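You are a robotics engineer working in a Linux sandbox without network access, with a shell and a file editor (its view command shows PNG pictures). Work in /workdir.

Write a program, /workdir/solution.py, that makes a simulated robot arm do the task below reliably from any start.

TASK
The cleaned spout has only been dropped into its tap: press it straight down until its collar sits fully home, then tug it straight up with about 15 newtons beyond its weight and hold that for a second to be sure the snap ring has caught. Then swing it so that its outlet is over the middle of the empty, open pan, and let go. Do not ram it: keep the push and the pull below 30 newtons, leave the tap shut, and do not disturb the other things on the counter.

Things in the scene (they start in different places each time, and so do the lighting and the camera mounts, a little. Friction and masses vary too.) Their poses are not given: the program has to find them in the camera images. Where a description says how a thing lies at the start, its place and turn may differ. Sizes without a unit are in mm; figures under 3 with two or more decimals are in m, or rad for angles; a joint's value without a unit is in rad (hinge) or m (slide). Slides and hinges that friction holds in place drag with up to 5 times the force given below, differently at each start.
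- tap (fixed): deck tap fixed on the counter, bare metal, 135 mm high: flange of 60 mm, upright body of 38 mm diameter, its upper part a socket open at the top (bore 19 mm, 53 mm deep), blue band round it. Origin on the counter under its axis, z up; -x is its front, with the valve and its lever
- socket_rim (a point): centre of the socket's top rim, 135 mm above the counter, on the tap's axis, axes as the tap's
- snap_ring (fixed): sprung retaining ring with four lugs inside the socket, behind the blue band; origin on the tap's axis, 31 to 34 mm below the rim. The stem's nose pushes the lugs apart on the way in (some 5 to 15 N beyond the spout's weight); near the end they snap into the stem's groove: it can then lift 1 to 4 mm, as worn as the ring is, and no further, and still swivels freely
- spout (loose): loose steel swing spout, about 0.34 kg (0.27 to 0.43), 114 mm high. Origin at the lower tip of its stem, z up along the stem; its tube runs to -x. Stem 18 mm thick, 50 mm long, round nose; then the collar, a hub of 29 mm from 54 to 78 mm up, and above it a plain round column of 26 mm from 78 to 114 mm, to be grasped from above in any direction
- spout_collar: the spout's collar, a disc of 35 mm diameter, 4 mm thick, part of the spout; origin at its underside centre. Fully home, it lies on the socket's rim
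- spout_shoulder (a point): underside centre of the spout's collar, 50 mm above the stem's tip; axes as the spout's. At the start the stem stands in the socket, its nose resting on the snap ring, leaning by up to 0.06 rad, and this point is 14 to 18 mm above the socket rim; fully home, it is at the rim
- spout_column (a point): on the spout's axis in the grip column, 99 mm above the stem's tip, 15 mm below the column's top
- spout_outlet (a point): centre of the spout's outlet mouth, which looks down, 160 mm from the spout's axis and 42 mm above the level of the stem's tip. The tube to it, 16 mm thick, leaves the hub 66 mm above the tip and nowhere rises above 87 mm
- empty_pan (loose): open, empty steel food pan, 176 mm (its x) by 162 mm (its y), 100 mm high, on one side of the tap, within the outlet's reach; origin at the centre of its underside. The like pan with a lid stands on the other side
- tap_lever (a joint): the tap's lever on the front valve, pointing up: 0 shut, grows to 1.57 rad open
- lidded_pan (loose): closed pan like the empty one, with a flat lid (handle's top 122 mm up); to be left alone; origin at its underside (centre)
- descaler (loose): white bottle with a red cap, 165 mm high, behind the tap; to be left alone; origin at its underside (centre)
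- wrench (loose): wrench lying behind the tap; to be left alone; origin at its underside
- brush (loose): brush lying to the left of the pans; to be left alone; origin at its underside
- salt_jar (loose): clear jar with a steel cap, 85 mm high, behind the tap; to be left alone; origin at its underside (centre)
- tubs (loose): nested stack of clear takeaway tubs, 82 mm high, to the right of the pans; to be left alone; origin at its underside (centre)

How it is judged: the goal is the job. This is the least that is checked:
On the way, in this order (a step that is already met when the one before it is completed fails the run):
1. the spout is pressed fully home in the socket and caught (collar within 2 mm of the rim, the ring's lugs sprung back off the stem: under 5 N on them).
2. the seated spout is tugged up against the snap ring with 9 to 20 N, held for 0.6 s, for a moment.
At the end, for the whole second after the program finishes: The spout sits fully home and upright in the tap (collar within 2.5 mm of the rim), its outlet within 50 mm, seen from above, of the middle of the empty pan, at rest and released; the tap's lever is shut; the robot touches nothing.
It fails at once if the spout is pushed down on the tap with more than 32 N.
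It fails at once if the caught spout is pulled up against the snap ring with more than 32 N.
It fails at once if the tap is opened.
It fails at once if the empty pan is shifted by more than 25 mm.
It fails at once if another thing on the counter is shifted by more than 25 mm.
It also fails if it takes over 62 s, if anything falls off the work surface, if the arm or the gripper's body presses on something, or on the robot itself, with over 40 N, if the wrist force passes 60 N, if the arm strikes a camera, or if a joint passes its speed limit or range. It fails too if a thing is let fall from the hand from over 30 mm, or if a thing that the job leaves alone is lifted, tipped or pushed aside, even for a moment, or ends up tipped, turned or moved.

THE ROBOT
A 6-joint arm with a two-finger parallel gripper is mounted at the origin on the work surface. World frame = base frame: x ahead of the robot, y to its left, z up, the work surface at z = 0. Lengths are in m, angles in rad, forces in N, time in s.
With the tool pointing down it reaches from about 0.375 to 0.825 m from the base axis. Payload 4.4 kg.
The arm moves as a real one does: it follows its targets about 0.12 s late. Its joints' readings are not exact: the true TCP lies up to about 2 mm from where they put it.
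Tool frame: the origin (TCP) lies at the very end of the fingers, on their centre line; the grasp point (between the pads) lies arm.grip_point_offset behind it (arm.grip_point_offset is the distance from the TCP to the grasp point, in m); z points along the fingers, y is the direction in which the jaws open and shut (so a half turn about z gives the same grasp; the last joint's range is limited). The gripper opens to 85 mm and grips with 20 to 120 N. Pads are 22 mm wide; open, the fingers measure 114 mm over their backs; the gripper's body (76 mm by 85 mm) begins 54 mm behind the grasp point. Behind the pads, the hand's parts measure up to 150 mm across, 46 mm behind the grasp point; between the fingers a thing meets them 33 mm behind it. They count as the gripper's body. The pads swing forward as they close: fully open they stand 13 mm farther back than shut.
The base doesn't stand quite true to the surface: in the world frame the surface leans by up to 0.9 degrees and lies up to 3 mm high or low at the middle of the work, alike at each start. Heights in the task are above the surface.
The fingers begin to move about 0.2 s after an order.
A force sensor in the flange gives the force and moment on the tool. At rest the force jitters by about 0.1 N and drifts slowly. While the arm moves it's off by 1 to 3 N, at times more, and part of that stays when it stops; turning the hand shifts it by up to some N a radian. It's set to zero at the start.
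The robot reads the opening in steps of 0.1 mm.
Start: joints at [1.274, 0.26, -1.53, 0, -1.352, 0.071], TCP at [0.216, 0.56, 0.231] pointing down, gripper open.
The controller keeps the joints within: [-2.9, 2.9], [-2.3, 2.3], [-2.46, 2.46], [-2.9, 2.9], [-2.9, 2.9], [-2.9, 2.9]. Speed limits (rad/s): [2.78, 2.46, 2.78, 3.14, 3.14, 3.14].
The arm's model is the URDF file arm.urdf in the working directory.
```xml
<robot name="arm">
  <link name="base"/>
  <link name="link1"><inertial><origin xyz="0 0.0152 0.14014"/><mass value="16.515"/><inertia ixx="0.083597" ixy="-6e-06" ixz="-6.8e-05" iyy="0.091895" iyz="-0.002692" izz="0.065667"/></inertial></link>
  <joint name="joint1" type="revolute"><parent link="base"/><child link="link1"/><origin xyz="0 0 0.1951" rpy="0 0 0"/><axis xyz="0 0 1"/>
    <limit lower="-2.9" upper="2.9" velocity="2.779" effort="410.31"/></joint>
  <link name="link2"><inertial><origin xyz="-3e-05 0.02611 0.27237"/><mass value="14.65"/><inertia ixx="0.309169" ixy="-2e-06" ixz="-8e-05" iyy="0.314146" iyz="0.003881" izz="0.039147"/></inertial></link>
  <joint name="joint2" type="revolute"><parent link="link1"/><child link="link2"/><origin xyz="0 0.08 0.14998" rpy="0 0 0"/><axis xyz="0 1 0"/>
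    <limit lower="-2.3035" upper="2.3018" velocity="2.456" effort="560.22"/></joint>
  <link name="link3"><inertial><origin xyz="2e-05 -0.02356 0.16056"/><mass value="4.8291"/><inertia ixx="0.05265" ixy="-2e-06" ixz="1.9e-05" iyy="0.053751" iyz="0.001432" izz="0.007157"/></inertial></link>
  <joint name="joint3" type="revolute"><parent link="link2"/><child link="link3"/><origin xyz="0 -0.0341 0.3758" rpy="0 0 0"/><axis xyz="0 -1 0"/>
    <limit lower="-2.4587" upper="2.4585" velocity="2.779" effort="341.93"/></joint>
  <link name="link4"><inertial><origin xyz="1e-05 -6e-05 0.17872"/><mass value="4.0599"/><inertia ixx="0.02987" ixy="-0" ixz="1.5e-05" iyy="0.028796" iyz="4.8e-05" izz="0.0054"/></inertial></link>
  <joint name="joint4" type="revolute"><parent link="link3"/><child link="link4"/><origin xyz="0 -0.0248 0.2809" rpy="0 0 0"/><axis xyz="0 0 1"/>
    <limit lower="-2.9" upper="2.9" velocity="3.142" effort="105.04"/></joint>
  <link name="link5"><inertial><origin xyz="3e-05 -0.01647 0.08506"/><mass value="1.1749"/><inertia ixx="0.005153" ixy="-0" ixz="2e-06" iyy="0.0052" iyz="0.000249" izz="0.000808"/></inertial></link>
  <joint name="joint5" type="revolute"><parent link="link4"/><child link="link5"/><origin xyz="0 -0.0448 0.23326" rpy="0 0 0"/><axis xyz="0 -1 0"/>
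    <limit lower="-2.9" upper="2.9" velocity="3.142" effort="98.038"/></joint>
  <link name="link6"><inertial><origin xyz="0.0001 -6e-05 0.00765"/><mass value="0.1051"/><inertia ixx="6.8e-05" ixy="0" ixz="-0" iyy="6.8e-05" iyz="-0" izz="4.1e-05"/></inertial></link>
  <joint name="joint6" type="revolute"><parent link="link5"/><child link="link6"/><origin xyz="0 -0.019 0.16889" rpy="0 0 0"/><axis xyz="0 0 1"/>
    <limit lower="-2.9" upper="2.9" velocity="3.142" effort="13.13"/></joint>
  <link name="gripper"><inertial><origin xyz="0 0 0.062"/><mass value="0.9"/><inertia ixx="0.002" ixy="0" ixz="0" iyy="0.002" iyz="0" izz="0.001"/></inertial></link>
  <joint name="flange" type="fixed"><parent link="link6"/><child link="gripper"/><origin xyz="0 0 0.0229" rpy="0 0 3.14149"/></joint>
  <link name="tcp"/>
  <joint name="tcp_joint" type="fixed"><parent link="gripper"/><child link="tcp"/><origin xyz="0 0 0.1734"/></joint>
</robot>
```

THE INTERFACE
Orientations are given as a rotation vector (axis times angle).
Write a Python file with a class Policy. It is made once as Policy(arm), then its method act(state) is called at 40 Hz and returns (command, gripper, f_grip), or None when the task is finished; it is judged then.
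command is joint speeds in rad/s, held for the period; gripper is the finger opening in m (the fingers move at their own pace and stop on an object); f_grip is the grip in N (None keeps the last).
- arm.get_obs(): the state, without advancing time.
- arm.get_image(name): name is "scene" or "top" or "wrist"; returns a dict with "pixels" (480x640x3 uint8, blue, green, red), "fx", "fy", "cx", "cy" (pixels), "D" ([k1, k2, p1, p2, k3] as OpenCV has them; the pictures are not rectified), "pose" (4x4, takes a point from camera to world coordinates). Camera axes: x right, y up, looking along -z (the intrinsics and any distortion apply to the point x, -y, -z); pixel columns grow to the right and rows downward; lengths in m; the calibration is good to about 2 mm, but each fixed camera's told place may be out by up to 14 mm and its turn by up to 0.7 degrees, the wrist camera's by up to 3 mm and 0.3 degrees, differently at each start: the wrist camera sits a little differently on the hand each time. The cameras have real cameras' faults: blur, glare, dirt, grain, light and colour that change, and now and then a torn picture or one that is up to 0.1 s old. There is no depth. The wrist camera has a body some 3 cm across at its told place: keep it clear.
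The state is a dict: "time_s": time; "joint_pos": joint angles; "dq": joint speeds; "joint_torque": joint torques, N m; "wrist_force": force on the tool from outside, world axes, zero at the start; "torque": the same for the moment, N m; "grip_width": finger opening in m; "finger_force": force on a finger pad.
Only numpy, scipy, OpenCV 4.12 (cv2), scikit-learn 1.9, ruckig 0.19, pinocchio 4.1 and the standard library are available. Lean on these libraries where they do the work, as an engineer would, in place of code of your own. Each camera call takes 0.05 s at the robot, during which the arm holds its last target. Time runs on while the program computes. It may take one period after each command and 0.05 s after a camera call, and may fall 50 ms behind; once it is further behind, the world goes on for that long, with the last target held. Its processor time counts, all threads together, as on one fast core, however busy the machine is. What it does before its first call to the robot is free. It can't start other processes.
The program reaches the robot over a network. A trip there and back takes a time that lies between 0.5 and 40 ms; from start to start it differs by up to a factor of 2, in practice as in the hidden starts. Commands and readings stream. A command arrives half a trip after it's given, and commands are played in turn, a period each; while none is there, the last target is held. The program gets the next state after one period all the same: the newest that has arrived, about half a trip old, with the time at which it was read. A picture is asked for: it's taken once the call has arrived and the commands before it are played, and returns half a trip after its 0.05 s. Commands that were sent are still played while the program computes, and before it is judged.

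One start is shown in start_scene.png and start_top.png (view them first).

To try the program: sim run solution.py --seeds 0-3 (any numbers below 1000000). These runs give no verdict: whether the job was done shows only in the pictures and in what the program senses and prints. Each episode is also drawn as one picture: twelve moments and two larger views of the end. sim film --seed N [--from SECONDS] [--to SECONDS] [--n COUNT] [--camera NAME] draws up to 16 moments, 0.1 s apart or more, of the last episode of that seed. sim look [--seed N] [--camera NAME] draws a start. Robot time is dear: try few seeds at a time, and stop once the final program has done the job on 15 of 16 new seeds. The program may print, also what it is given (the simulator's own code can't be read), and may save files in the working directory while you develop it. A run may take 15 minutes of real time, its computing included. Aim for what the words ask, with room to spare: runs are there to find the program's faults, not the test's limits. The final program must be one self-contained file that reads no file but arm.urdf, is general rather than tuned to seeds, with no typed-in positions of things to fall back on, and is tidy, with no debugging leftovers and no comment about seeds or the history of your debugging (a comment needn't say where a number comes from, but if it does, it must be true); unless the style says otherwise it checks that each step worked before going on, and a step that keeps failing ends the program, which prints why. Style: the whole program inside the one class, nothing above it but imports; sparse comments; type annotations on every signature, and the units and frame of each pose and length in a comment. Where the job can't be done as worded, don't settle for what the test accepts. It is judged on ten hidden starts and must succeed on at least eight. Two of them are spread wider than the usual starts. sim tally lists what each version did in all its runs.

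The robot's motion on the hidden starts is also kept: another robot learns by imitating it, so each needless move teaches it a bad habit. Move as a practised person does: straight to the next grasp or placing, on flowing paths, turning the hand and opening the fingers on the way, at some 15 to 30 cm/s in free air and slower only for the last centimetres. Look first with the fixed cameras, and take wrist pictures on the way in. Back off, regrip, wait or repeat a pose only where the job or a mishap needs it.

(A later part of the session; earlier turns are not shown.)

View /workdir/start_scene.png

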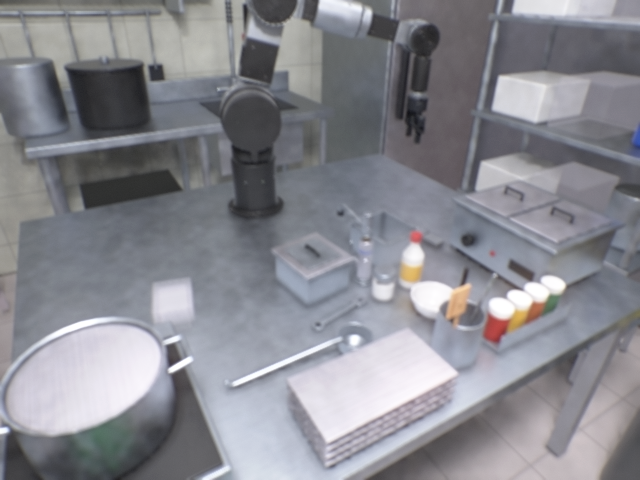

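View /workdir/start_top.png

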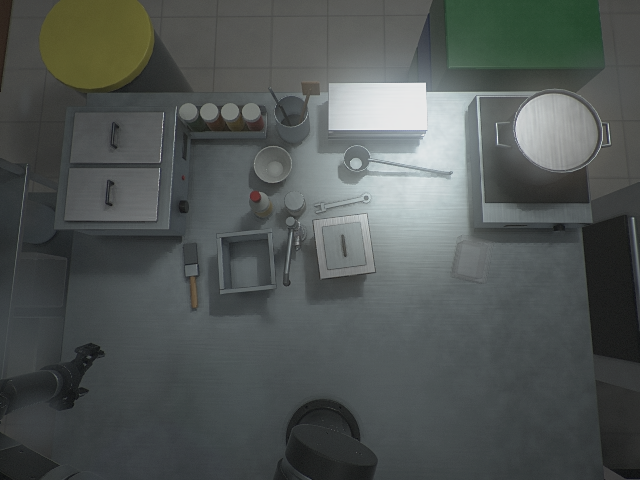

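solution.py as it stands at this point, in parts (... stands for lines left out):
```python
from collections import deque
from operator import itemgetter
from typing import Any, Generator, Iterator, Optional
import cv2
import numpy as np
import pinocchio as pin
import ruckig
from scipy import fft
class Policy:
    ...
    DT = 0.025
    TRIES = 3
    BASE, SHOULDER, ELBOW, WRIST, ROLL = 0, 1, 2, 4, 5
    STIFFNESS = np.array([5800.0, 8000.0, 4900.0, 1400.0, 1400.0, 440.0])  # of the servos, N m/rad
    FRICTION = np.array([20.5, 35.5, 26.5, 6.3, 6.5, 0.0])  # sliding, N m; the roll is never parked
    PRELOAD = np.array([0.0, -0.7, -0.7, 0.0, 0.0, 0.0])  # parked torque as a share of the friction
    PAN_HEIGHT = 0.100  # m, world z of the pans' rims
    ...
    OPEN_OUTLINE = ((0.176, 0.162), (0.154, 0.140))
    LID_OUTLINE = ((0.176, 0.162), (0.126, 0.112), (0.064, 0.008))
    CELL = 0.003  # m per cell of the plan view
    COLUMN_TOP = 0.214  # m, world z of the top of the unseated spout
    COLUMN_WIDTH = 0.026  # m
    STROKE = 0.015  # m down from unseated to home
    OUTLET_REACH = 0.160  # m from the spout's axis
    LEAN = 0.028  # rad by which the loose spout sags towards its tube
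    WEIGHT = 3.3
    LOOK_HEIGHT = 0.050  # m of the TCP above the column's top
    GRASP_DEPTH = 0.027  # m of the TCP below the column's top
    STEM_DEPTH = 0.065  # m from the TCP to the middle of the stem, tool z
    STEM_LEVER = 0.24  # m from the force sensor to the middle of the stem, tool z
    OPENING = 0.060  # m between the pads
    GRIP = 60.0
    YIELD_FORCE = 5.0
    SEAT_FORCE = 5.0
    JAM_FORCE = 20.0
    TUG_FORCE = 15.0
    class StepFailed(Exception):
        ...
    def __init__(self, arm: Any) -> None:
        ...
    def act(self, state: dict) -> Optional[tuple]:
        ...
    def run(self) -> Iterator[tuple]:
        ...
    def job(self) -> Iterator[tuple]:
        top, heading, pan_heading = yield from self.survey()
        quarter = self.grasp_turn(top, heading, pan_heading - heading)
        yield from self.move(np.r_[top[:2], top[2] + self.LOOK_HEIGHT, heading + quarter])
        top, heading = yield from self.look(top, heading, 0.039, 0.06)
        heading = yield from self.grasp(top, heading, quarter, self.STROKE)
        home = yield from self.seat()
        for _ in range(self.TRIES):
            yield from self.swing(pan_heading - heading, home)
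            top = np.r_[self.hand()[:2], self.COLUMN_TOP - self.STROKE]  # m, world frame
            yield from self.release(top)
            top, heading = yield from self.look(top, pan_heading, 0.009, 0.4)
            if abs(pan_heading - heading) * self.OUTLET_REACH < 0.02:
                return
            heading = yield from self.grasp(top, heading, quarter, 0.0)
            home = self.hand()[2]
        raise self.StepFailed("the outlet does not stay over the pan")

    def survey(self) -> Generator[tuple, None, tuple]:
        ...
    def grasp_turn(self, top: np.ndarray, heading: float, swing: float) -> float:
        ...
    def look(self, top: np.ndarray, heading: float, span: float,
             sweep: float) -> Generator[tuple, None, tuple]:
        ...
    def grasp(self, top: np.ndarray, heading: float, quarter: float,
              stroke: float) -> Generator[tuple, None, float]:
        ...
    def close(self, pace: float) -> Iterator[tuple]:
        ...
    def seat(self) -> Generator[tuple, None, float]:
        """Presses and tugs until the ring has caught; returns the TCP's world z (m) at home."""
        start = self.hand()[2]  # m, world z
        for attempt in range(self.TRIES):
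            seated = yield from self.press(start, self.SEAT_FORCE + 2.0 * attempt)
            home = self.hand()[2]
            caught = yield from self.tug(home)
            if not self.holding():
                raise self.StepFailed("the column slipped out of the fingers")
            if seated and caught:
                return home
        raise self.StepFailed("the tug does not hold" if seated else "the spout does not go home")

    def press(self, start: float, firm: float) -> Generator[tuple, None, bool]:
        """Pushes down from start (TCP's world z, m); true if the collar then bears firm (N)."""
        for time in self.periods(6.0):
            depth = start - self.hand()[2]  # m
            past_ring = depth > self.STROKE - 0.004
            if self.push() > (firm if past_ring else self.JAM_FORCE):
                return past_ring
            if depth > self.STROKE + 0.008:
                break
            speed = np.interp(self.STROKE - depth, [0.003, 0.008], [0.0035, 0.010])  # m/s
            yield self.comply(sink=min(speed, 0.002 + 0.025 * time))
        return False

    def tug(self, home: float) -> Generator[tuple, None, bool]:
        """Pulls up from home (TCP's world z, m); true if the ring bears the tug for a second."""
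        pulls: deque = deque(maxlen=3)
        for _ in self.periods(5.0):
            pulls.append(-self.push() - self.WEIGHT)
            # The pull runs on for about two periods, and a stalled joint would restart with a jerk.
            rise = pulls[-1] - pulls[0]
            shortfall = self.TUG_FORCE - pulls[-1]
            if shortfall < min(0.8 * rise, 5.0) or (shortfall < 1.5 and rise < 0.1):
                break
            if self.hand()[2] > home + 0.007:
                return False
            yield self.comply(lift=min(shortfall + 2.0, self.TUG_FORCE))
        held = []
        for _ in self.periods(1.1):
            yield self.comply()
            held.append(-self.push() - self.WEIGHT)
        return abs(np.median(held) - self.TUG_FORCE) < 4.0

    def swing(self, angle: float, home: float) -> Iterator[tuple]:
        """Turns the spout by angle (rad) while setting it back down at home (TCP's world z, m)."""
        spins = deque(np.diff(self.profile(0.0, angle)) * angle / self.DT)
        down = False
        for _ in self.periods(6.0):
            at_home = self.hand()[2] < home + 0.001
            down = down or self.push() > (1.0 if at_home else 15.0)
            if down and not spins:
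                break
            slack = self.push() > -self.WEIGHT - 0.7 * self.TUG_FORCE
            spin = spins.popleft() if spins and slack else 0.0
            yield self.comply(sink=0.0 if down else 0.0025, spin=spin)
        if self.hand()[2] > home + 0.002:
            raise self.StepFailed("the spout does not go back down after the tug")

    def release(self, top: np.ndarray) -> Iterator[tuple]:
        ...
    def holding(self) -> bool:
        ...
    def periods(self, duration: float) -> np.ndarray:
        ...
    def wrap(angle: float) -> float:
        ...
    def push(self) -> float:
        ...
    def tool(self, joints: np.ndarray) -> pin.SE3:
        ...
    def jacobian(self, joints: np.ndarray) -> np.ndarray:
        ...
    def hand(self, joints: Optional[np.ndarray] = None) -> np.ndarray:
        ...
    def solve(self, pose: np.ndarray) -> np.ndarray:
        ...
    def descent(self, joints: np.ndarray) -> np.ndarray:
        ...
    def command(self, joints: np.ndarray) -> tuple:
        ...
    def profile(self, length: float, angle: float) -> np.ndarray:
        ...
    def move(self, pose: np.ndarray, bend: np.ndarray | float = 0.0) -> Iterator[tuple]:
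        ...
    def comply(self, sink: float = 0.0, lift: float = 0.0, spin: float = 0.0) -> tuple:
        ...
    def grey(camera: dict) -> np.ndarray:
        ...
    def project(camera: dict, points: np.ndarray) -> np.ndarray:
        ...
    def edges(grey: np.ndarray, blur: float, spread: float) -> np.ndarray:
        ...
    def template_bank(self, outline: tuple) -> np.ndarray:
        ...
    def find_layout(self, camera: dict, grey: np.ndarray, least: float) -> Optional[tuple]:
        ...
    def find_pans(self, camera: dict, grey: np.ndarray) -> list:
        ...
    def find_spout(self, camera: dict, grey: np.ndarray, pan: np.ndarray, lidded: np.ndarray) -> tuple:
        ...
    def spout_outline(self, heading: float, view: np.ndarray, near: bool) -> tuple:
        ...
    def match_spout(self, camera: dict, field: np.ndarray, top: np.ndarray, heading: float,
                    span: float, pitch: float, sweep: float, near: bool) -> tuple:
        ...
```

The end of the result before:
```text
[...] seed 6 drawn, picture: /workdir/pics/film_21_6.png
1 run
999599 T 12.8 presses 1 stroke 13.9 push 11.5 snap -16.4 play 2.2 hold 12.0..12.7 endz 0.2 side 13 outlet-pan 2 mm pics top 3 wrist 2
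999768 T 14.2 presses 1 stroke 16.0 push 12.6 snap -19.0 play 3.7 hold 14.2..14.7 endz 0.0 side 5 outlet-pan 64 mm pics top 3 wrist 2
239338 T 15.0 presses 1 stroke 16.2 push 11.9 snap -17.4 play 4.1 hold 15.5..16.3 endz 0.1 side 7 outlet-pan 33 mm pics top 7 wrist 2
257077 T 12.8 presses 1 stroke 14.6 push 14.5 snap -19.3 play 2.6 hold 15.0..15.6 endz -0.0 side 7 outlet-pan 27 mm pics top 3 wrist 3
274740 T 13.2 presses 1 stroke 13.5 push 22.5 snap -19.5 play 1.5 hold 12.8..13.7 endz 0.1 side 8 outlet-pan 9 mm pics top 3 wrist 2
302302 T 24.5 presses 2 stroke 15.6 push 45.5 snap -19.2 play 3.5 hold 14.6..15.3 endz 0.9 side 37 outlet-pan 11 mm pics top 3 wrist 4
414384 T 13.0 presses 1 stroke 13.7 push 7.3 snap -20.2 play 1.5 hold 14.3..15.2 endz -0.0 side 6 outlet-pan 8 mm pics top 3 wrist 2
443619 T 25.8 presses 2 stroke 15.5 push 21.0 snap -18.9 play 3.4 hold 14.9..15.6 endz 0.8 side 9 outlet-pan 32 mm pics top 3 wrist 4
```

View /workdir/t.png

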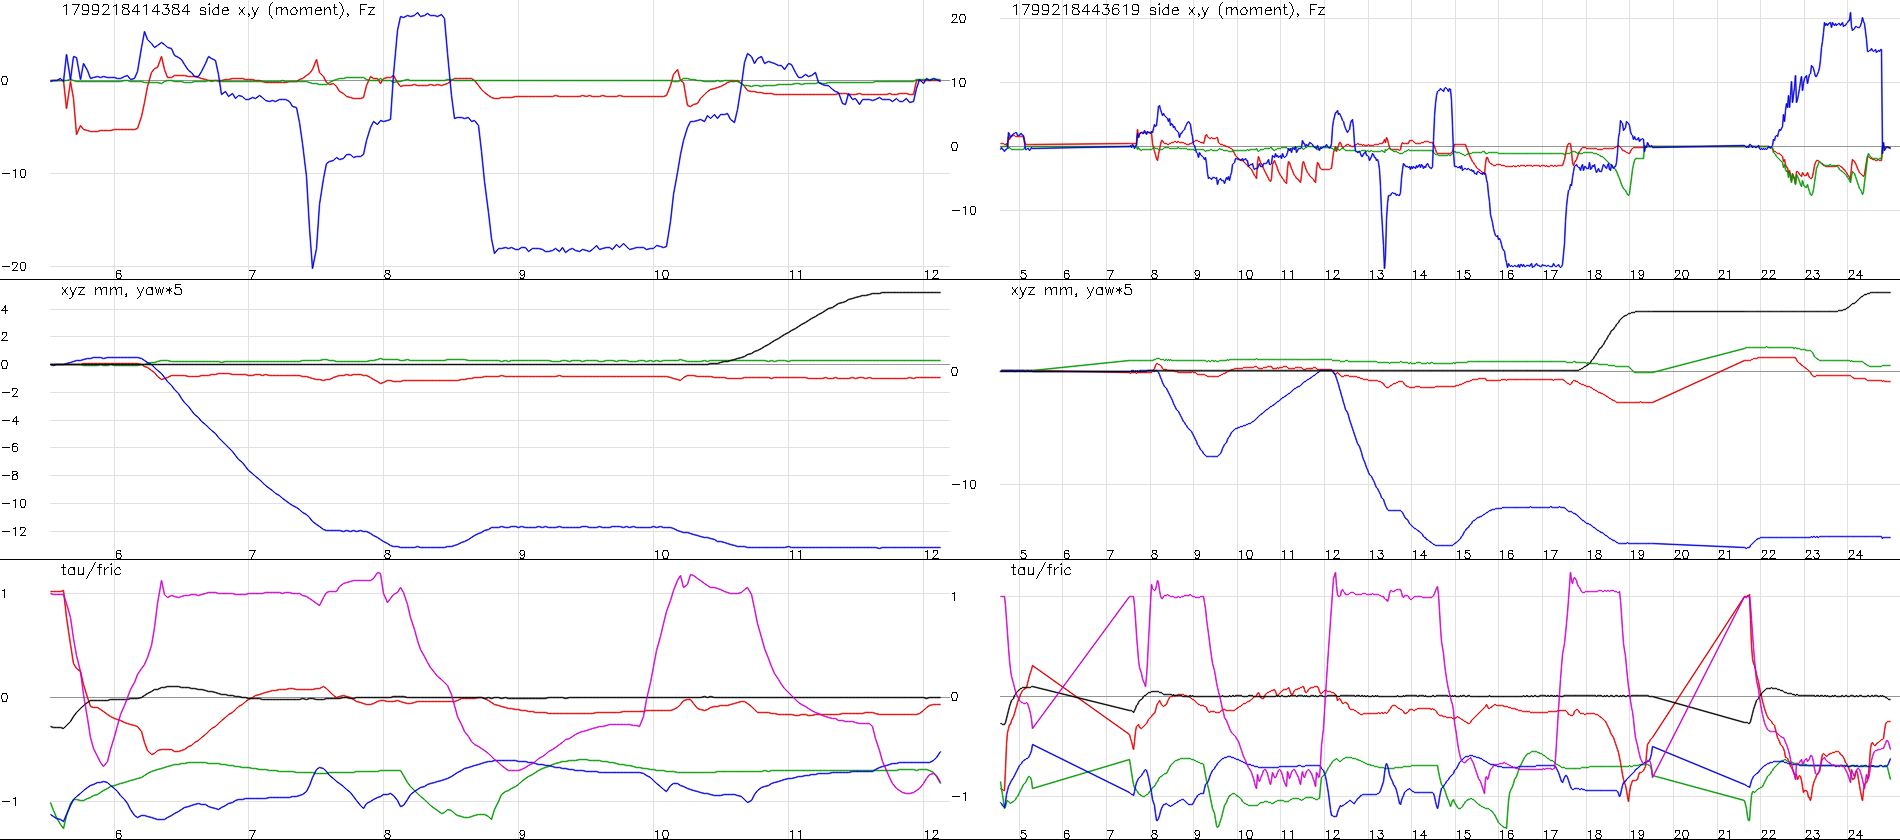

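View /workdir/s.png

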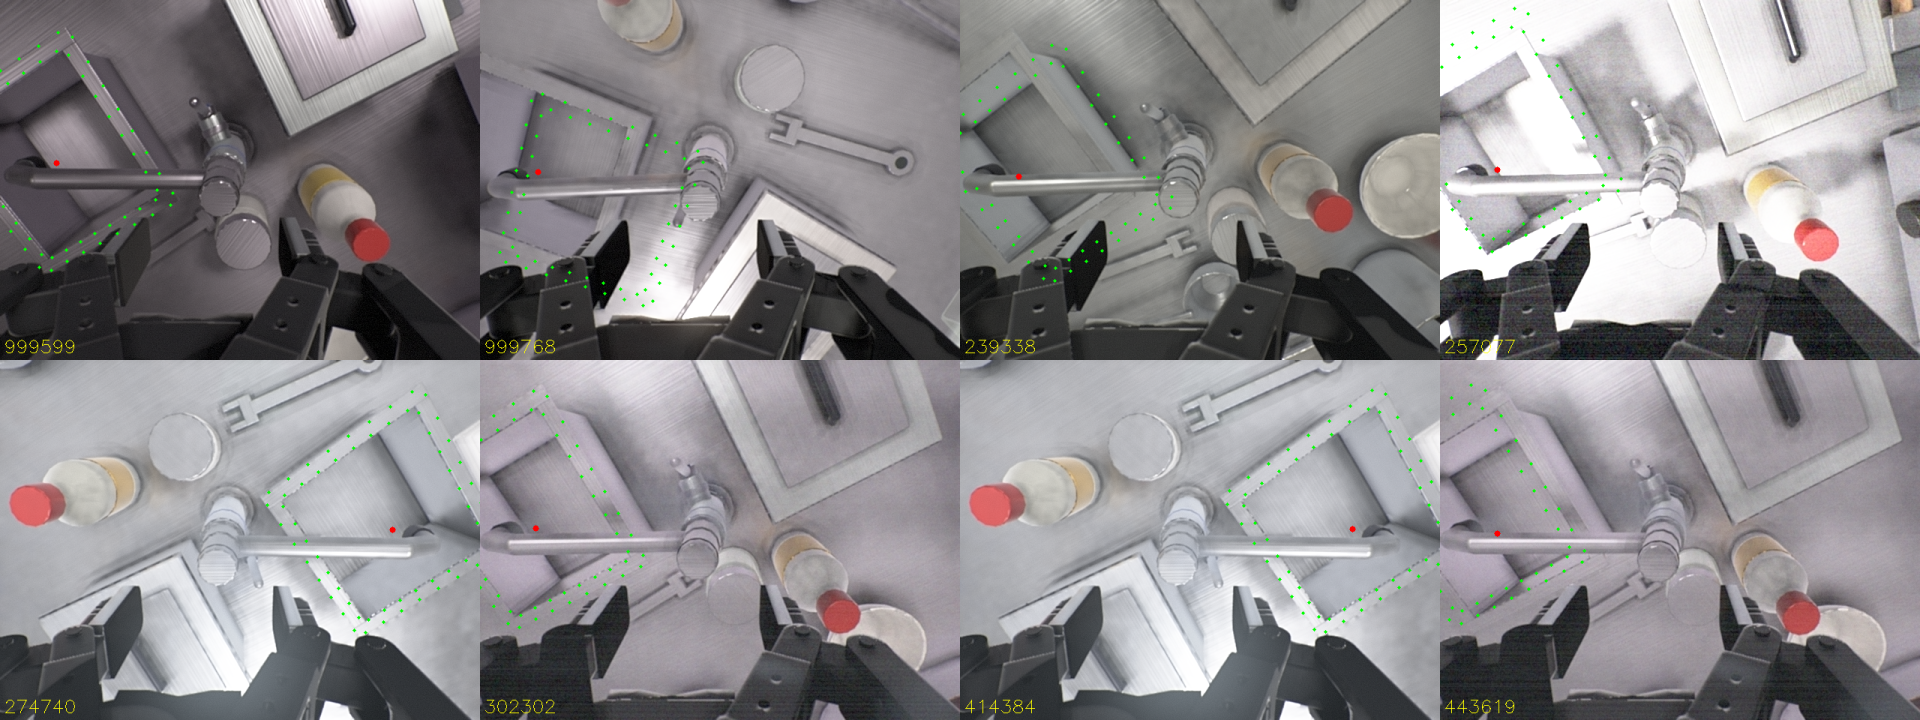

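```bash
cd /workdir; cat > edit6.py <<'E'
s=open('solution.py').read()
def R(a,b):
    global s
    assert s.count(a)==1,a
    s=s.replace(a,b)
R("""            if abs(pan_heading - heading) * self.OUTLET_REACH < 0.02:
""","""            miss = abs(pan_heading - heading) * self.OUTLET_REACH  # m along the outlet's arc
            if miss < 0.02:
                print(f"Released with the outlet {1000 * miss:.0f} mm from its aim over the pan.")
""")
R("""            if seated and caught:
""","""            if seated and caught:
                print(f"Home and caught after a stroke of {1000 * (start - home):.1f} mm.")
""")
R("""        return abs(np.median(held)""","""        print(f"Tug held at {min(held):.1f} to {max(held):.1f} N beyond the nominal weight.")
        return abs(np.median(held)""")
s=s.replace("            home = self.hand()[2]\n","            home = self.hand()[2]  # m, world z\n")
R("depth = start - self.hand()[2]  # m","depth = start - self.hand()[2]  # m down world z")
R("if self.hand()[2] > home + 0.002:","if self.hand()[2] > home + 0.0015:")
open('solution.py','w').write(s)
E
python3 edit6.py; cat solution.py; awk 'length>108' solution.py
```

```bash
cd /workdir; sim run solution.py --seeds 1000-1003; sim run solution.py --seeds 1004-1007
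```

```text
from collections import deque
from operator import itemgetter
from typing import Any, Generator, Iterator, Optional

import cv2
import numpy as np
import pinocchio as pin
import ruckig
from scipy import fft


class Policy:
    """Seats the spout in its tap, tugs it, and swings it over the open pan.

    Lengths are in m, angles in rad, forces in N and times in s, in the world frame unless noted.
    A hand pose is [x, y, z, yaw]: the TCP, pointing down, and the heading of the tool's x axis.

    The joints' stiction outweighs the forces allowed, and a joint that reverses under load lurches.
    So in contact each has one duty: the elbow presses, the shoulder tugs, the base and the wrist
    give way sideways, and idle joints are parked with their torque inside the stiction band.
    """

    DT = 0.025
    TRIES = 3

    BASE, SHOULDER, ELBOW, WRIST, ROLL = 0, 1, 2, 4, 5
    STIFFNESS = np.array([5800.0, 8000.0, 4900.0, 1400.0, 1400.0, 440.0])  # of the servos, N m/rad
    FRICTION = np.array([20.5, 35.5, 26.5, 6.3, 6.5, 0.0])  # sliding, N m; the roll is never parked
    PRELOAD = np.array([0.0, -0.7, -0.7, 0.0, 0.0, 0.0])  # parked torque as a share of the friction

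    PAN_HEIGHT = 0.100  # m, world z of the pans' rims
    # Concentric rectangles seen from above: (x, y) sizes in m, pan frame.
    OPEN_OUTLINE = ((0.176, 0.162), (0.154, 0.140))
    LID_OUTLINE = ((0.176, 0.162), (0.126, 0.112), (0.064, 0.008))
    CELL = 0.003  # m per cell of the plan view

    COLUMN_TOP = 0.214  # m, world z of the top of the unseated spout
    COLUMN_WIDTH = 0.026  # m
    STROKE = 0.015  # m down from unseated to home
    OUTLET_REACH = 0.160  # m from the spout's axis
    LEAN = 0.028  # rad by which the loose spout sags towards its tube
    WEIGHT = 3.3

    LOOK_HEIGHT = 0.050  # m of the TCP above the column's top
    GRASP_DEPTH = 0.027  # m of the TCP below the column's top
    STEM_DEPTH = 0.065  # m from the TCP to the middle of the stem, tool z
    STEM_LEVER = 0.24  # m from the force sensor to the middle of the stem, tool z
    OPENING = 0.060  # m between the pads
    GRIP = 60.0
    YIELD_FORCE = 5.0
    SEAT_FORCE = 5.0
    JAM_FORCE = 20.0
    TUG_FORCE = 15.0

    class StepFailed(Exception):
        pass

    def __init__(self, arm: Any) -> None:
        cv2.setNumThreads(1)
        self.arm = arm
        self.model = pin.buildModelFromUrdf("arm.urdf")
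        self.data = self.model.createData()
        self.tcp = self.model.getFrameId("tcp")

        # Plan view of the arm's reach at rim height: points in m, world frame.
        x, y = np.meshgrid(np.arange(64, 304), np.arange(-200, 200))
        self.plan = np.dstack([x * self.CELL, y * self.CELL, np.full(x.shape, self.PAN_HEIGHT)])
        self.open_bank = self.template_bank(self.OPEN_OUTLINE)
        self.lid_bank = self.template_bank(self.LID_OUTLINE)

        self.state: dict = {}
        self.joints = np.zeros(6)  # commanded, rad
        self.torque_error = np.zeros(6)  # N m
        self.opening = self.OPENING  # m
        self.wrenches: deque = deque(maxlen=4)  # N and N m, world axes
        self.tare = np.zeros(6)
        self.script = self.run()

    def act(self, state: dict) -> Optional[tuple]:
        self.state = state
        self.wrenches.append(np.r_[state["wrist_force"], state["torque"]])
        return next(self.script, None)

    # The job

    def run(self) -> Iterator[tuple]:
        self.joints = self.state["joint_pos"].copy()
        try:
            yield from self.job()
        except self.StepFailed as failure:
            print(f"Stopped: {failure}")
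            self.opening = self.OPENING
            for _ in self.periods(0.6):
                yield self.comply()

    def job(self) -> Iterator[tuple]:
        top, heading, pan_heading = yield from self.survey()
        quarter = self.grasp_turn(top, heading, pan_heading - heading)
        yield from self.move(np.r_[top[:2], top[2] + self.LOOK_HEIGHT, heading + quarter])
        top, heading = yield from self.look(top, heading, 0.039, 0.06)
        heading = yield from self.grasp(top, heading, quarter, self.STROKE)
        home = yield from self.seat()
        for _ in range(self.TRIES):
            yield from self.swing(pan_heading - heading, home)
            top = np.r_[self.hand()[:2], self.COLUMN_TOP - self.STROKE]  # m, world frame
            yield from self.release(top)
            top, heading = yield from self.look(top, pan_heading, 0.009, 0.4)
            miss = abs(pan_heading - heading) * self.OUTLET_REACH  # m along the outlet's arc
            if miss < 0.02:
                print(f"Released with the outlet {1000 * miss:.0f} mm from its aim over the pan.")
                return
            heading = yield from self.grasp(top, heading, quarter, 0.0)
            home = self.hand()[2]  # m, world z
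        raise self.StepFailed("the outlet does not stay over the pan")

    def survey(self) -> Generator[tuple, None, tuple]:
        """Column top (m, world) and the headings from it to the outlet and the open pan (rad)."""
        shots = []
        # A weak match calls for more frames, whose median has less grain and no tears.
        for count, least in ((3, 0.43), (4, 0.38), (6, 0.25)):
            shots += [self.arm.get_image("top") for _ in range(count)]
            grey = np.median([self.grey(shot) for shot in shots], axis=0)
            layout = self.find_layout(shots[0], grey, least)
            if layout:
                top, heading, pan = layout
                bearing = np.arctan2(pan[1] - top[1], pan[0] - top[0])
                return top, heading, heading + self.wrap(bearing - heading)
            yield self.command(self.joints)
        raise self.StepFailed("the top camera does not show the spout between two pans")

    def grasp_turn(self, top: np.ndarray, heading: float, swing: float) -> float:
        """Hand yaw less the tube's heading (rad) for a grasp of the column at top (m, world).

        The jaws close along the tube, which rights the sagging spout.
        """
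        bearing = np.arctan2(top[1], top[0])
        rolls = [self.wrap(bearing - heading + side * np.pi / 2) for side in (-1, 1)]
        yaws = [bearing - roll for roll in rolls if max(abs(roll), abs(roll - swing)) < 2.7]
        if not yaws:
            raise self.StepFailed("the swing does not fit the range of the last joint")
        return yaws[np.argmin(np.abs(yaws - self.hand()[3]))] - heading

    def look(self, top: np.ndarray, heading: float, span: float,
             sweep: float) -> Generator[tuple, None, tuple]:
        """Wrist camera's fix on the column top (m, world) and heading, within span (m) and sweep."""
        previous = np.full(3, np.inf)  # m, world frame
        for _ in range(2 * self.TRIES):
            for _ in self.periods(0.075):
                yield self.command(self.joints)
            camera = self.arm.get_image("wrist")
            sharp = self.edges(self.grey(camera), 1.0, 0.9)
            soft = cv2.GaussianBlur(sharp, (0, 0), 1.3)
            place, turn, _ = self.match_spout(camera, soft, top, heading, span, 0.0015, sweep, True)
            place, turn, score = self.match_spout(camera, sharp, place, turn, 0.003, 0.0003, 0.04, True)
            # A weak match counts only when a second picture bears it out.
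            if score > 0.44 or (score > 0.3 and np.linalg.norm(place - previous) < 0.002):
                return place, turn
            previous = place
        raise self.StepFailed("the wrist camera does not show the spout where it should be")

    def grasp(self, top: np.ndarray, heading: float, quarter: float,
              stroke: float) -> Generator[tuple, None, float]:
        """Grips the column below top (m, world) and returns the tube's heading (rad).

        The hand is tilted a little, so that it comes upright on sinking by stroke (m).
        """
        # Sag (m along the tube) and closing pace (m/s): a seated spout cannot give way to the pads.
        sag, pace = (0.0022, 0.15) if stroke else (0.001, 0.008)
        for _ in range(self.TRIES):
            axis = top[:2] - sag * np.array([np.cos(heading), np.sin(heading)])  # m, world frame
            upright = np.r_[axis, top[2] - self.GRASP_DEPTH - stroke, heading + quarter]  # m, rad, world
            yield from self.move(upright, -stroke * self.descent(self.solve(upright)))
            yield from self.close(pace)
            if self.holding():
                return heading
            yield from self.release(top)
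            top, heading = yield from self.look(top, heading, 0.039, 0.2)
        raise self.StepFailed("the fingers keep missing the column")

    def close(self, pace: float) -> Iterator[tuple]:
        """Shuts the fingers, at pace (m/s) near the column, taring the sensor before they touch."""
        self.torque_error = np.zeros(6)
        for time in self.periods(5.0):
            self.opening = max(self.COLUMN_WIDTH + 0.012 - pace * time, 0.0)
            if time < 0.31:
                self.tare = np.mean(self.wrenches, axis=0)
                yield self.command(self.joints)
            elif self.state["finger_force"] > 0.8 * self.GRIP:
                break
            else:
                yield self.comply()
        self.opening = 0.0
        for _ in self.periods(0.15):
            yield self.comply()

    def seat(self) -> Generator[tuple, None, float]:
        """Presses and tugs until the ring has caught; returns the TCP's world z (m) at home."""
        start = self.hand()[2]  # m, world z
        for attempt in range(self.TRIES):
            seated = yield from self.press(start, self.SEAT_FORCE + 2.0 * attempt)
            home = self.hand()[2]  # m, world z
            caught = yield from self.tug(home)
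            if not self.holding():
                raise self.StepFailed("the column slipped out of the fingers")
            if seated and caught:
                print(f"Home and caught after a stroke of {1000 * (start - home):.1f} mm.")
                return home
        raise self.StepFailed("the tug does not hold" if seated else "the spout does not go home")

    def press(self, start: float, firm: float) -> Generator[tuple, None, bool]:
        """Pushes down from start (TCP's world z, m); true if the collar then bears firm (N)."""
        for time in self.periods(6.0):
            depth = start - self.hand()[2]  # m down world z
            past_ring = depth > self.STROKE - 0.004
            if self.push() > (firm if past_ring else self.JAM_FORCE):
                return past_ring
            if depth > self.STROKE + 0.008:
                break
            speed = np.interp(self.STROKE - depth, [0.003, 0.008], [0.0035, 0.010])  # m/s
            yield self.comply(sink=min(speed, 0.002 + 0.025 * time))
        return False

    def tug(self, home: float) -> Generator[tuple, None, bool]:
        """Pulls up from home (TCP's world z, m); true if the ring bears the tug for a second."""
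        pulls: deque = deque(maxlen=3)
        for _ in self.periods(5.0):
            pulls.append(-self.push() - self.WEIGHT)
            # The pull runs on for about two periods, and a stalled joint would restart with a jerk.
            rise = pulls[-1] - pulls[0]
            shortfall = self.TUG_FORCE - pulls[-1]
            if shortfall < min(0.8 * rise, 5.0) or (shortfall < 1.5 and rise < 0.1):
                break
            if self.hand()[2] > home + 0.007:
                return False
            yield self.comply(lift=min(shortfall + 2.0, self.TUG_FORCE))
        held = []
        for _ in self.periods(1.1):
            yield self.comply()
            held.append(-self.push() - self.WEIGHT)
        print(f"Tug held at {min(held):.1f} to {max(held):.1f} N beyond the nominal weight.")
        return abs(np.median(held) - self.TUG_FORCE) < 4.0

    def swing(self, angle: float, home: float) -> Iterator[tuple]:
        """Turns the spout by angle (rad) while setting it back down at home (TCP's world z, m)."""
        spins = deque(np.diff(self.profile(0.0, angle)) * angle / self.DT)
        down = False
        for _ in self.periods(6.0):
            at_home = self.hand()[2] < home + 0.001
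            down = down or self.push() > (1.0 if at_home else 15.0)
            if down and not spins:
                break
            slack = self.push() > -self.WEIGHT - 0.7 * self.TUG_FORCE
            spin = spins.popleft() if spins and slack else 0.0
            yield self.comply(sink=0.0 if down else 0.0025, spin=spin)
        if self.hand()[2] > home + 0.0015:
            raise self.StepFailed("the spout does not go back down after the tug")

    def release(self, top: np.ndarray) -> Iterator[tuple]:
        """Lets go and rises clear of the column's top (m, world)."""
        self.opening = self.OPENING
        for _ in self.periods(1.5):
            yield self.comply()
            if self.state["grip_width"] > self.COLUMN_WIDTH + 0.004:
                yield from self.move(np.r_[top[:2], top[2] + self.LOOK_HEIGHT, self.hand()[3]])
                return
        raise self.StepFailed("the fingers do not open")

    def holding(self) -> bool:
        return abs(self.state["grip_width"] - self.COLUMN_WIDTH) < 0.004

    # Motion

    def periods(self, duration: float) -> np.ndarray:
        return np.arange(round(duration / self.DT)) * self.DT

    @staticmethod
    def wrap(angle: float) -> float:
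        return (angle + np.pi) % (2 * np.pi) - np.pi

    def push(self) -> float:
        """Force with which the hand bears down on the spout."""
        return self.wrenches[-1][2] - self.tare[2]

    def tool(self, joints: np.ndarray) -> pin.SE3:
        """Tool frame in the world (m)."""
        pin.framesForwardKinematics(self.model, self.data, joints)
        return self.data.oMf[self.tcp].copy()

    def jacobian(self, joints: np.ndarray) -> np.ndarray:
        return pin.computeFrameJacobian(self.model, self.data, joints, self.tcp, pin.LOCAL_WORLD_ALIGNED)

    def hand(self, joints: Optional[np.ndarray] = None) -> np.ndarray:
        """Hand pose (m and rad, world) at the given joints, or else at the measured ones."""
        joints = self.state["joint_pos"] if joints is None else joints
        return np.r_[self.tool(joints).translation, joints[self.BASE] - joints[self.ROLL]]

    def solve(self, pose: np.ndarray) -> np.ndarray:
        """Joints for a hand pose (m and rad, world) near the commanded one."""
        rotation = pin.rpy.rpyToMatrix(np.pi, 0.0, pose[3])
        joints = self.joints.copy()
        for _ in range(4):
            tool = self.tool(joints)
            error = np.r_[pose[:3] - tool.translation, pin.log3(rotation @ tool.rotation.T)]
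            joints += np.linalg.solve(self.jacobian(joints), error)
        return joints

    def descent(self, joints: np.ndarray) -> np.ndarray:
        """Elbow and wrist motion (rad per m) that takes the stem straight down."""
        jacobian = self.jacobian(joints)
        stem = jacobian[:3] + np.cross(jacobian[3:].T, [0.0, 0.0, -self.STEM_DEPTH]).T
        pair = [self.ELBOW, self.WRIST]
        motion = np.zeros(6)
        motion[pair] = np.linalg.lstsq(stem[:, pair], [0.0, 0.0, -1.0], rcond=None)[0]
        return motion

    def command(self, joints: np.ndarray) -> tuple:
        limit = 0.8 * self.model.velocityLimit
        speeds = np.clip((joints - self.joints) / self.DT, -limit, limit)
        self.joints = self.joints + speeds * self.DT
        return speeds, self.opening, self.GRIP

    def profile(self, length: float, angle: float) -> np.ndarray:
        """Smooth progress from 0 to 1, one value a period, over a length (m) and a turn (rad)."""
        rate = 1.0 / max(length / 0.30, abs(angle) / 1.2, 1e-3)
        request = ruckig.InputParameter(1)
        request.target_position = [1.0]
        request.max_velocity, request.max_acceleration, request.max_jerk = [rate], [2 * rate], [10 * rate]
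        path = ruckig.Trajectory(1)
        ruckig.Ruckig(1).calculate(request, path)
        times = np.linspace(0.0, path.duration, int(path.duration / self.DT) + 2)
        return np.array([path.at_time(time)[0][0] for time in times])

    def move(self, pose: np.ndarray, bend: np.ndarray | float = 0.0) -> Iterator[tuple]:
        """Straight free move to a hand pose (m and rad, world) plus a joint offset (rad)."""
        start = self.hand(self.joints)  # m and rad, world frame
        first_bend = self.joints - self.solve(start)
        shift = pose - start
        for share in self.profile(np.linalg.norm(shift[:3]), shift[3])[1:]:
            offset = first_bend + share * (bend - first_bend)
            yield self.command(self.solve(start + share * shift) + offset)

    def comply(self, sink: float = 0.0, lift: float = 0.0, spin: float = 0.0) -> tuple:
        """One period in contact: sink (m/s), pull harder by lift (N), spin (rad/s, world z)."""
        joints = self.state["joint_pos"]
        levers = self.jacobian(joints)[:3]  # m, world axes
        speeds = sink * self.descent(joints)
        speeds[self.ROLL] = -spin

        # The side force is taken from the moment, whose zero shifts far less as the hand turns.
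        moment = (self.wrenches[-1] - self.tare)[3:]
        side = np.array([-moment[1], moment[0], 0.0]) / self.STEM_LEVER
        shares = self.PRELOAD.copy()
        for joint in (self.BASE, self.WRIST):
            along = side @ levers[:, joint] / np.linalg.norm(levers[:, joint])
            shares[joint] = np.sign(speeds[joint]) + np.clip(along / self.YIELD_FORCE, -2.5, 2.5)

        gravity = pin.computeGeneralizedGravity(self.model, self.data, joints)
        error = gravity + shares * self.FRICTION - self.state["joint_torque"]
        error[self.ROLL] = 0.0
        if sink:
            error[self.ELBOW] = 0.0
        if lift:
            error[self.SHOULDER] = lift * levers[2, self.SHOULDER]
        trim = (0.4 * (error - self.torque_error) + 4.5 * error * self.DT) / self.STIFFNESS
        self.torque_error = error
        return self.command(self.joints + speeds * self.DT + trim)

    # Vision

    @staticmethod
    def grey(camera: dict) -> np.ndarray:
        return cv2.cvtColor(camera["pixels"].astype(np.float32), cv2.COLOR_BGR2GRAY)

    @staticmethod
    def project(camera: dict, points: np.ndarray) -> np.ndarray:
        """Pixel (column, row) of each point (m, world)."""
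        local = (points - camera["pose"][:3, 3]) @ camera["pose"][:3, :3] * [1, -1, -1]
        lens = np.array([[camera["fx"], 0, camera["cx"]], [0, camera["fy"], camera["cy"]], [0, 0, 1]])
        pixels, _ = cv2.projectPoints(local, np.zeros(3), np.zeros(3), lens, camera["D"])
        return pixels[:, 0].astype(np.float32)

    @staticmethod
    def edges(grey: np.ndarray, blur: float, spread: float) -> np.ndarray:
        """Edge normals as (cos, sin) of twice their angle, with a strength that saturates at 1."""
        smooth = cv2.GaussianBlur(grey, (0, 0), blur)
        du, dv = cv2.Scharr(smooth, -1, 1, 0), cv2.Scharr(smooth, -1, 0, 1)
        power = du * du + dv * dv
        scale = power + 5 * np.median(power[::3, ::3]) + 100
        field = cv2.merge([(du * du - dv * dv) / scale, 2 * du * dv / scale])
        return cv2.GaussianBlur(field, (0, 0), spread)

    def template_bank(self, outline: tuple) -> np.ndarray:
        """Spectra of an outline's edges (sizes in m, pan frame) in the plan view, at every turn."""
        bank = []
        for turn in np.radians(np.arange(0, 180, 3)):
            template = np.zeros(self.plan.shape[:2], np.complex64)
            for size in outline:
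                for side in range(4):
                    depth, length = np.roll(size, side)
                    normal = np.exp(1j * (turn + side * np.pi / 2))
                    along = np.arange(-length / 2, length / 2, 0.001)
                    cells = np.rint(normal * (depth / 2 + 1j * along) / self.CELL)
                    np.add.at(template, (cells.imag.astype(int), cells.real.astype(int)), normal**2)
            template *= 0.001 / (2 * np.sum(outline))
            bank.append(np.conj(fft.rfft2(np.stack([template.real, template.imag]))))
        return np.array(bank)

    def find_layout(self, camera: dict, grey: np.ndarray, least: float) -> Optional[tuple]:
        """Column top (m, world), tube heading (rad) and open pan (m, world) that fit best together."""
        best, layout = 0.0, None
        for pan_score, pan, lidded in self.find_pans(camera, grey):
            top, heading, score = self.find_spout(camera, grey, pan, lidded)
            in_reach = abs(np.linalg.norm((pan - top)[:2]) - self.OUTLET_REACH) < 0.045
            if in_reach and min(score, pan_score / 2) > least and pan_score + score > best:
                best, layout = pan_score + score, (top, heading, pan)
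        return layout

    def find_pans(self, camera: dict, grey: np.ndarray) -> list:
        """The likeliest pairs, as (score, open pan, lidded pan) with rim centres in m, world."""
        rows, columns = self.plan.shape[:2]
        knots = np.mgrid[0:columns:40, 0:rows:40].reshape(2, -1).T
        warp, _ = cv2.findHomography(self.project(camera, self.plan[knots[:, 1], knots[:, 0]]), knots)
        view = cv2.warpPerspective(
            grey, warp, (columns, rows), flags=cv2.INTER_CUBIC, borderMode=cv2.BORDER_REPLICATE)
        cos, sin = fft.rfft2(np.moveaxis(self.edges(view, 0.7, 0.7), 2, 0))
        places, scores = [], []
        for bank in (self.open_bank, self.lid_bank):
            match = fft.irfft2(bank[:, 0] * cos + bank[:, 1] * sin).max(axis=0)
            peaks = (match == cv2.dilate(match, np.ones((15, 15)))) & (match > 0.2)
            places.append(self.plan[peaks])
            scores.append(match[peaks])
        gaps = np.linalg.norm(places[0][:, None] - places[1], axis=2)  # m
        pairs = [(scores[0][i] + scores[1][j], places[0][i], places[1][j])
                 for i, j in np.argwhere((gaps > 0.20) & (gaps < 0.38))]
        pairs.sort(key=itemgetter(0), reverse=True)
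        return [pair for pair in pairs[:5] if pair[0] > pairs[0][0] - 0.15]

    def find_spout(self, camera: dict, grey: np.ndarray, pan: np.ndarray, lidded: np.ndarray) -> tuple:
        """Looks for the spout behind the pans (m, world), about an outlet's reach from both."""
        middle, half = (pan + lidded)[:2] / 2, (pan - lidded)[:2] / 2
        back = np.array([half[1], -half[0]]) / np.linalg.norm(half)
        back *= np.sign(back @ middle)
        setback = np.sqrt(max(self.OUTLET_REACH**2 - half @ half, 0.05**2))  # m
        guess = np.r_[middle + setback * back, self.COLUMN_TOP]
        heading = np.arctan2(-back[1], -back[0])
        field = self.edges(grey, 0.7, 0.5)
        return self.match_spout(camera, field, guess, heading, 0.044, 0.002, 0.9, False)

    def spout_outline(self, heading: float, view: np.ndarray, near: bool) -> tuple:
        """Edge points (m from the column top, world axes), their tangents, and each part's count."""
        frame = pin.rpy.rpyToMatrix(0.0, self.LEAN, heading)
        view = view @ frame
        # Arcs as (centre, radius, samples, side that shows): m from the column top, x along the tube.
        if near:
            arcs = [((0, 0, 0), 0.013, 48, (0, 0, 0)), ((0, 0, -0.036), 0.0145, 16, view),
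                    ((0, 0, -0.062), 0.0175, 16, view)]
        else:
            arcs = [((0, 0, 0), 0.013, 16, (0, 0, 0)), ((0.160, 0, -0.064), 0.0105, 16, (1, 0, 0))]
        points, tangents = [], []
        for centre, radius, count, side in arcs:
            angles = np.linspace(0, 2 * np.pi, count, endpoint=False)
            spokes = np.c_[np.cos(angles), np.sin(angles), np.zeros(count)]
            spokes = spokes[spokes @ side > -1e-9]
            points.append(centre + radius * spokes)
            tangents.append(np.cross([0, 0, 1], spokes))
        tube = np.array([1.0, 0.0, 0.09])
        across = np.cross(tube, view)
        across *= 0.008 / np.linalg.norm(across)
        centreline = np.outer(np.linspace(0.025, 0.135, 12), tube) + [0, 0, -0.048]
        points.append(np.vstack([centreline + across, centreline - across]))
        tangents.append(np.tile(tube, (2 * len(centreline), 1)))
        return np.vstack(points) @ frame.T, np.vstack(tangents) @ frame.T, [len(p) for p in points]

    def match_spout(self, camera: dict, field: np.ndarray, top: np.ndarray, heading: float,
                    span: float, pitch: float, sweep: float, near: bool) -> tuple:
        """Best column top (m, world), heading and score within span (m) and sweep (rad) of a guess."""
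        ticks = np.arange(-span, span + pitch / 2, pitch, dtype=np.float32)
        shifts = np.dstack(np.meshgrid(ticks, ticks)).reshape(-1, 2)  # m, world x and y
        best = (top, heading, -1.0)
        for turn in heading + np.arange(-sweep, sweep + 0.01, 0.02):
            points, tangents, counts = self.spout_outline(turn, camera["pose"][:3, 3] - top, near)
            pixels = self.project(camera, top + points)
            along, per_x, per_y = (
                (self.project(camera, top + points + 0.001 * step) - pixels) / 0.001
                for step in (tangents, *np.eye(3)[:2]))
            doubled = 2 * np.arctan2(along[:, 0], -along[:, 1])
            places = pixels.ravel() + shifts[:, :1] * per_x.ravel() + shifts[:, 1:] * per_y.ravel()
            found = cv2.remap(field, places.reshape(len(shifts), -1, 2), None, cv2.INTER_LINEAR)
            agreement = found[..., 0] * np.cos(doubled) + found[..., 1] * np.sin(doubled)
            parts = np.add.reduceat(agreement, np.cumsum([0] + counts[:-1]), axis=1)
            if near:
                scores = parts.sum(axis=1) / len(points)
            else:
                # From afar a pan's rim passes for the tube, so every part has to match.
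                scores = np.maximum(parts / counts, 0.02).prod(axis=1) ** (1 / len(counts))
            if scores.max() > best[2]:
                best = (top + np.r_[shifts[scores.argmax()], 0.0], turn, scores.max())
        return best
```

```text
seed 1000: ran (13.67 s, 0.19 s of it while the program computed)
  peaks (forces smoothed over 0.04 s; joint_speed as a share of its limit): {'wrist_N': 16.45, 'joint_speed': 0.37}
  printed:
    Tug held at 12.6 to 13.4 N beyond the nominal weight.
    Home and caught after a stroke of 14.2 mm.
    Released with the outlet 6 mm from its aim over the pan.
seed 1001: ran (15.28 s, 0.55 s of it while the program computed)
  peaks (forces smoothed over 0.04 s; joint_speed as a share of its limit): {'wrist_N': 18.2, 'joint_speed': 0.37}
  printed:
    Tug held at 13.7 to 14.5 N beyond the nominal weight.
    Home and caught after a stroke of 14.9 mm.
    Released with the outlet 0 mm from its aim over the pan.
seed 1002: ran (17.25 s, 0.24 s of it while the program computed)
  peaks (forces smoothed over 0.04 s; joint_speed as a share of its limit): {'wrist_N': 24.92, 'joint_speed': 0.38}
  printed:
    Tug held at 18.4 to 22.2 N beyond the nominal weight.
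    Tug held at 12.8 to 13.9 N beyond the nominal weight.
    Home and caught after a stroke of 14.0 mm.
    Released with the outlet 3 mm from its aim over the pan.
seed 1003: ran (18.77 s, 0.23 s of it while the program computed)
  peaks (forces smoothed over 0.04 s; joint_speed as a share of its limit): {'wrist_N': 24.62, 'joint_speed': 0.24}
  printed:
    Tug held at 16.5 to 20.3 N beyond the nominal weight.
    Tug held at 19.0 to 22.5 N beyond the nominal weight.
    Tug held at 16.3 to 20.4 N beyond the nominal weight.
    Stopped: the tug does not hold
seed 1000 drawn, picture: /workdir/pics/film_25_1000.png
seed 1001 drawn, picture: /workdir/pics/film_25_1001.png
seed 1002 drawn, picture: /workdir/pics/film_25_1002.png
seed 1003 drawn, picture: /workdir/pics/film_25_1003.png
4 run
seed 1004: ran (16.86 s, 0.17 s of it while the program computed)
  peaks (forces smoothed over 0.04 s; joint_speed as a share of its limit): {'wrist_N': 22.83, 'joint_speed': 0.37}
  printed:
    Tug held at 16.6 to 20.7 N beyond the nominal weight.
    Tug held at 12.3 to 13.0 N beyond the nominal weight.
    Home and caught after a stroke of 13.7 mm.
    Released with the outlet 3 mm from its aim over the pan.
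seed 1005: ran (16.82 s, 0.16 s of it while the program computed)
  peaks (forces smoothed over 0.04 s; joint_speed as a share of its limit): {'wrist_N': 24.42, 'joint_speed': 0.38}
  printed:
    Tug held at 17.3 to 21.7 N beyond the nominal weight.
    Tug held at 12.4 to 13.1 N beyond the nominal weight.
    Home and caught after a stroke of 14.2 mm.
    Released with the outlet 0 mm from its aim over the pan.
seed 1006: ran (14.52 s, 0.18 s of it while the program computed)
  peaks (forces smoothed over 0.04 s; joint_speed as a share of its limit): {'wrist_N': 18.45, 'joint_speed': 0.38}
  printed:
    Tug held at 14.4 to 15.2 N beyond the nominal weight.
    Home and caught after a stroke of 14.5 mm.
    Released with the outlet 0 mm from its aim over the pan.
seed 1007: ran (14.72 s, 0.21 s of it while the program computed)
  peaks (forces smoothed over 0.04 s; joint_speed as a share of its limit): {'wrist_N': 18.29, 'joint_speed': 0.38}
  printed:
    Tug held at 14.9 to 15.6 N beyond the nominal weight.
    Home and caught after a stroke of 15.1 mm.
    Released with the outlet 3 mm from its aim over the pan.
seed 1004 drawn, picture: /workdir/pics/film_29_1004.png
seed 1005 drawn, picture: /workdir/pics/film_29_1005.png
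seed 1006 drawn, picture: /workdir/pics/film_29_1006.png
seed 1007 drawn, picture: /workdir/pics/film_29_1007.png
4 run
```

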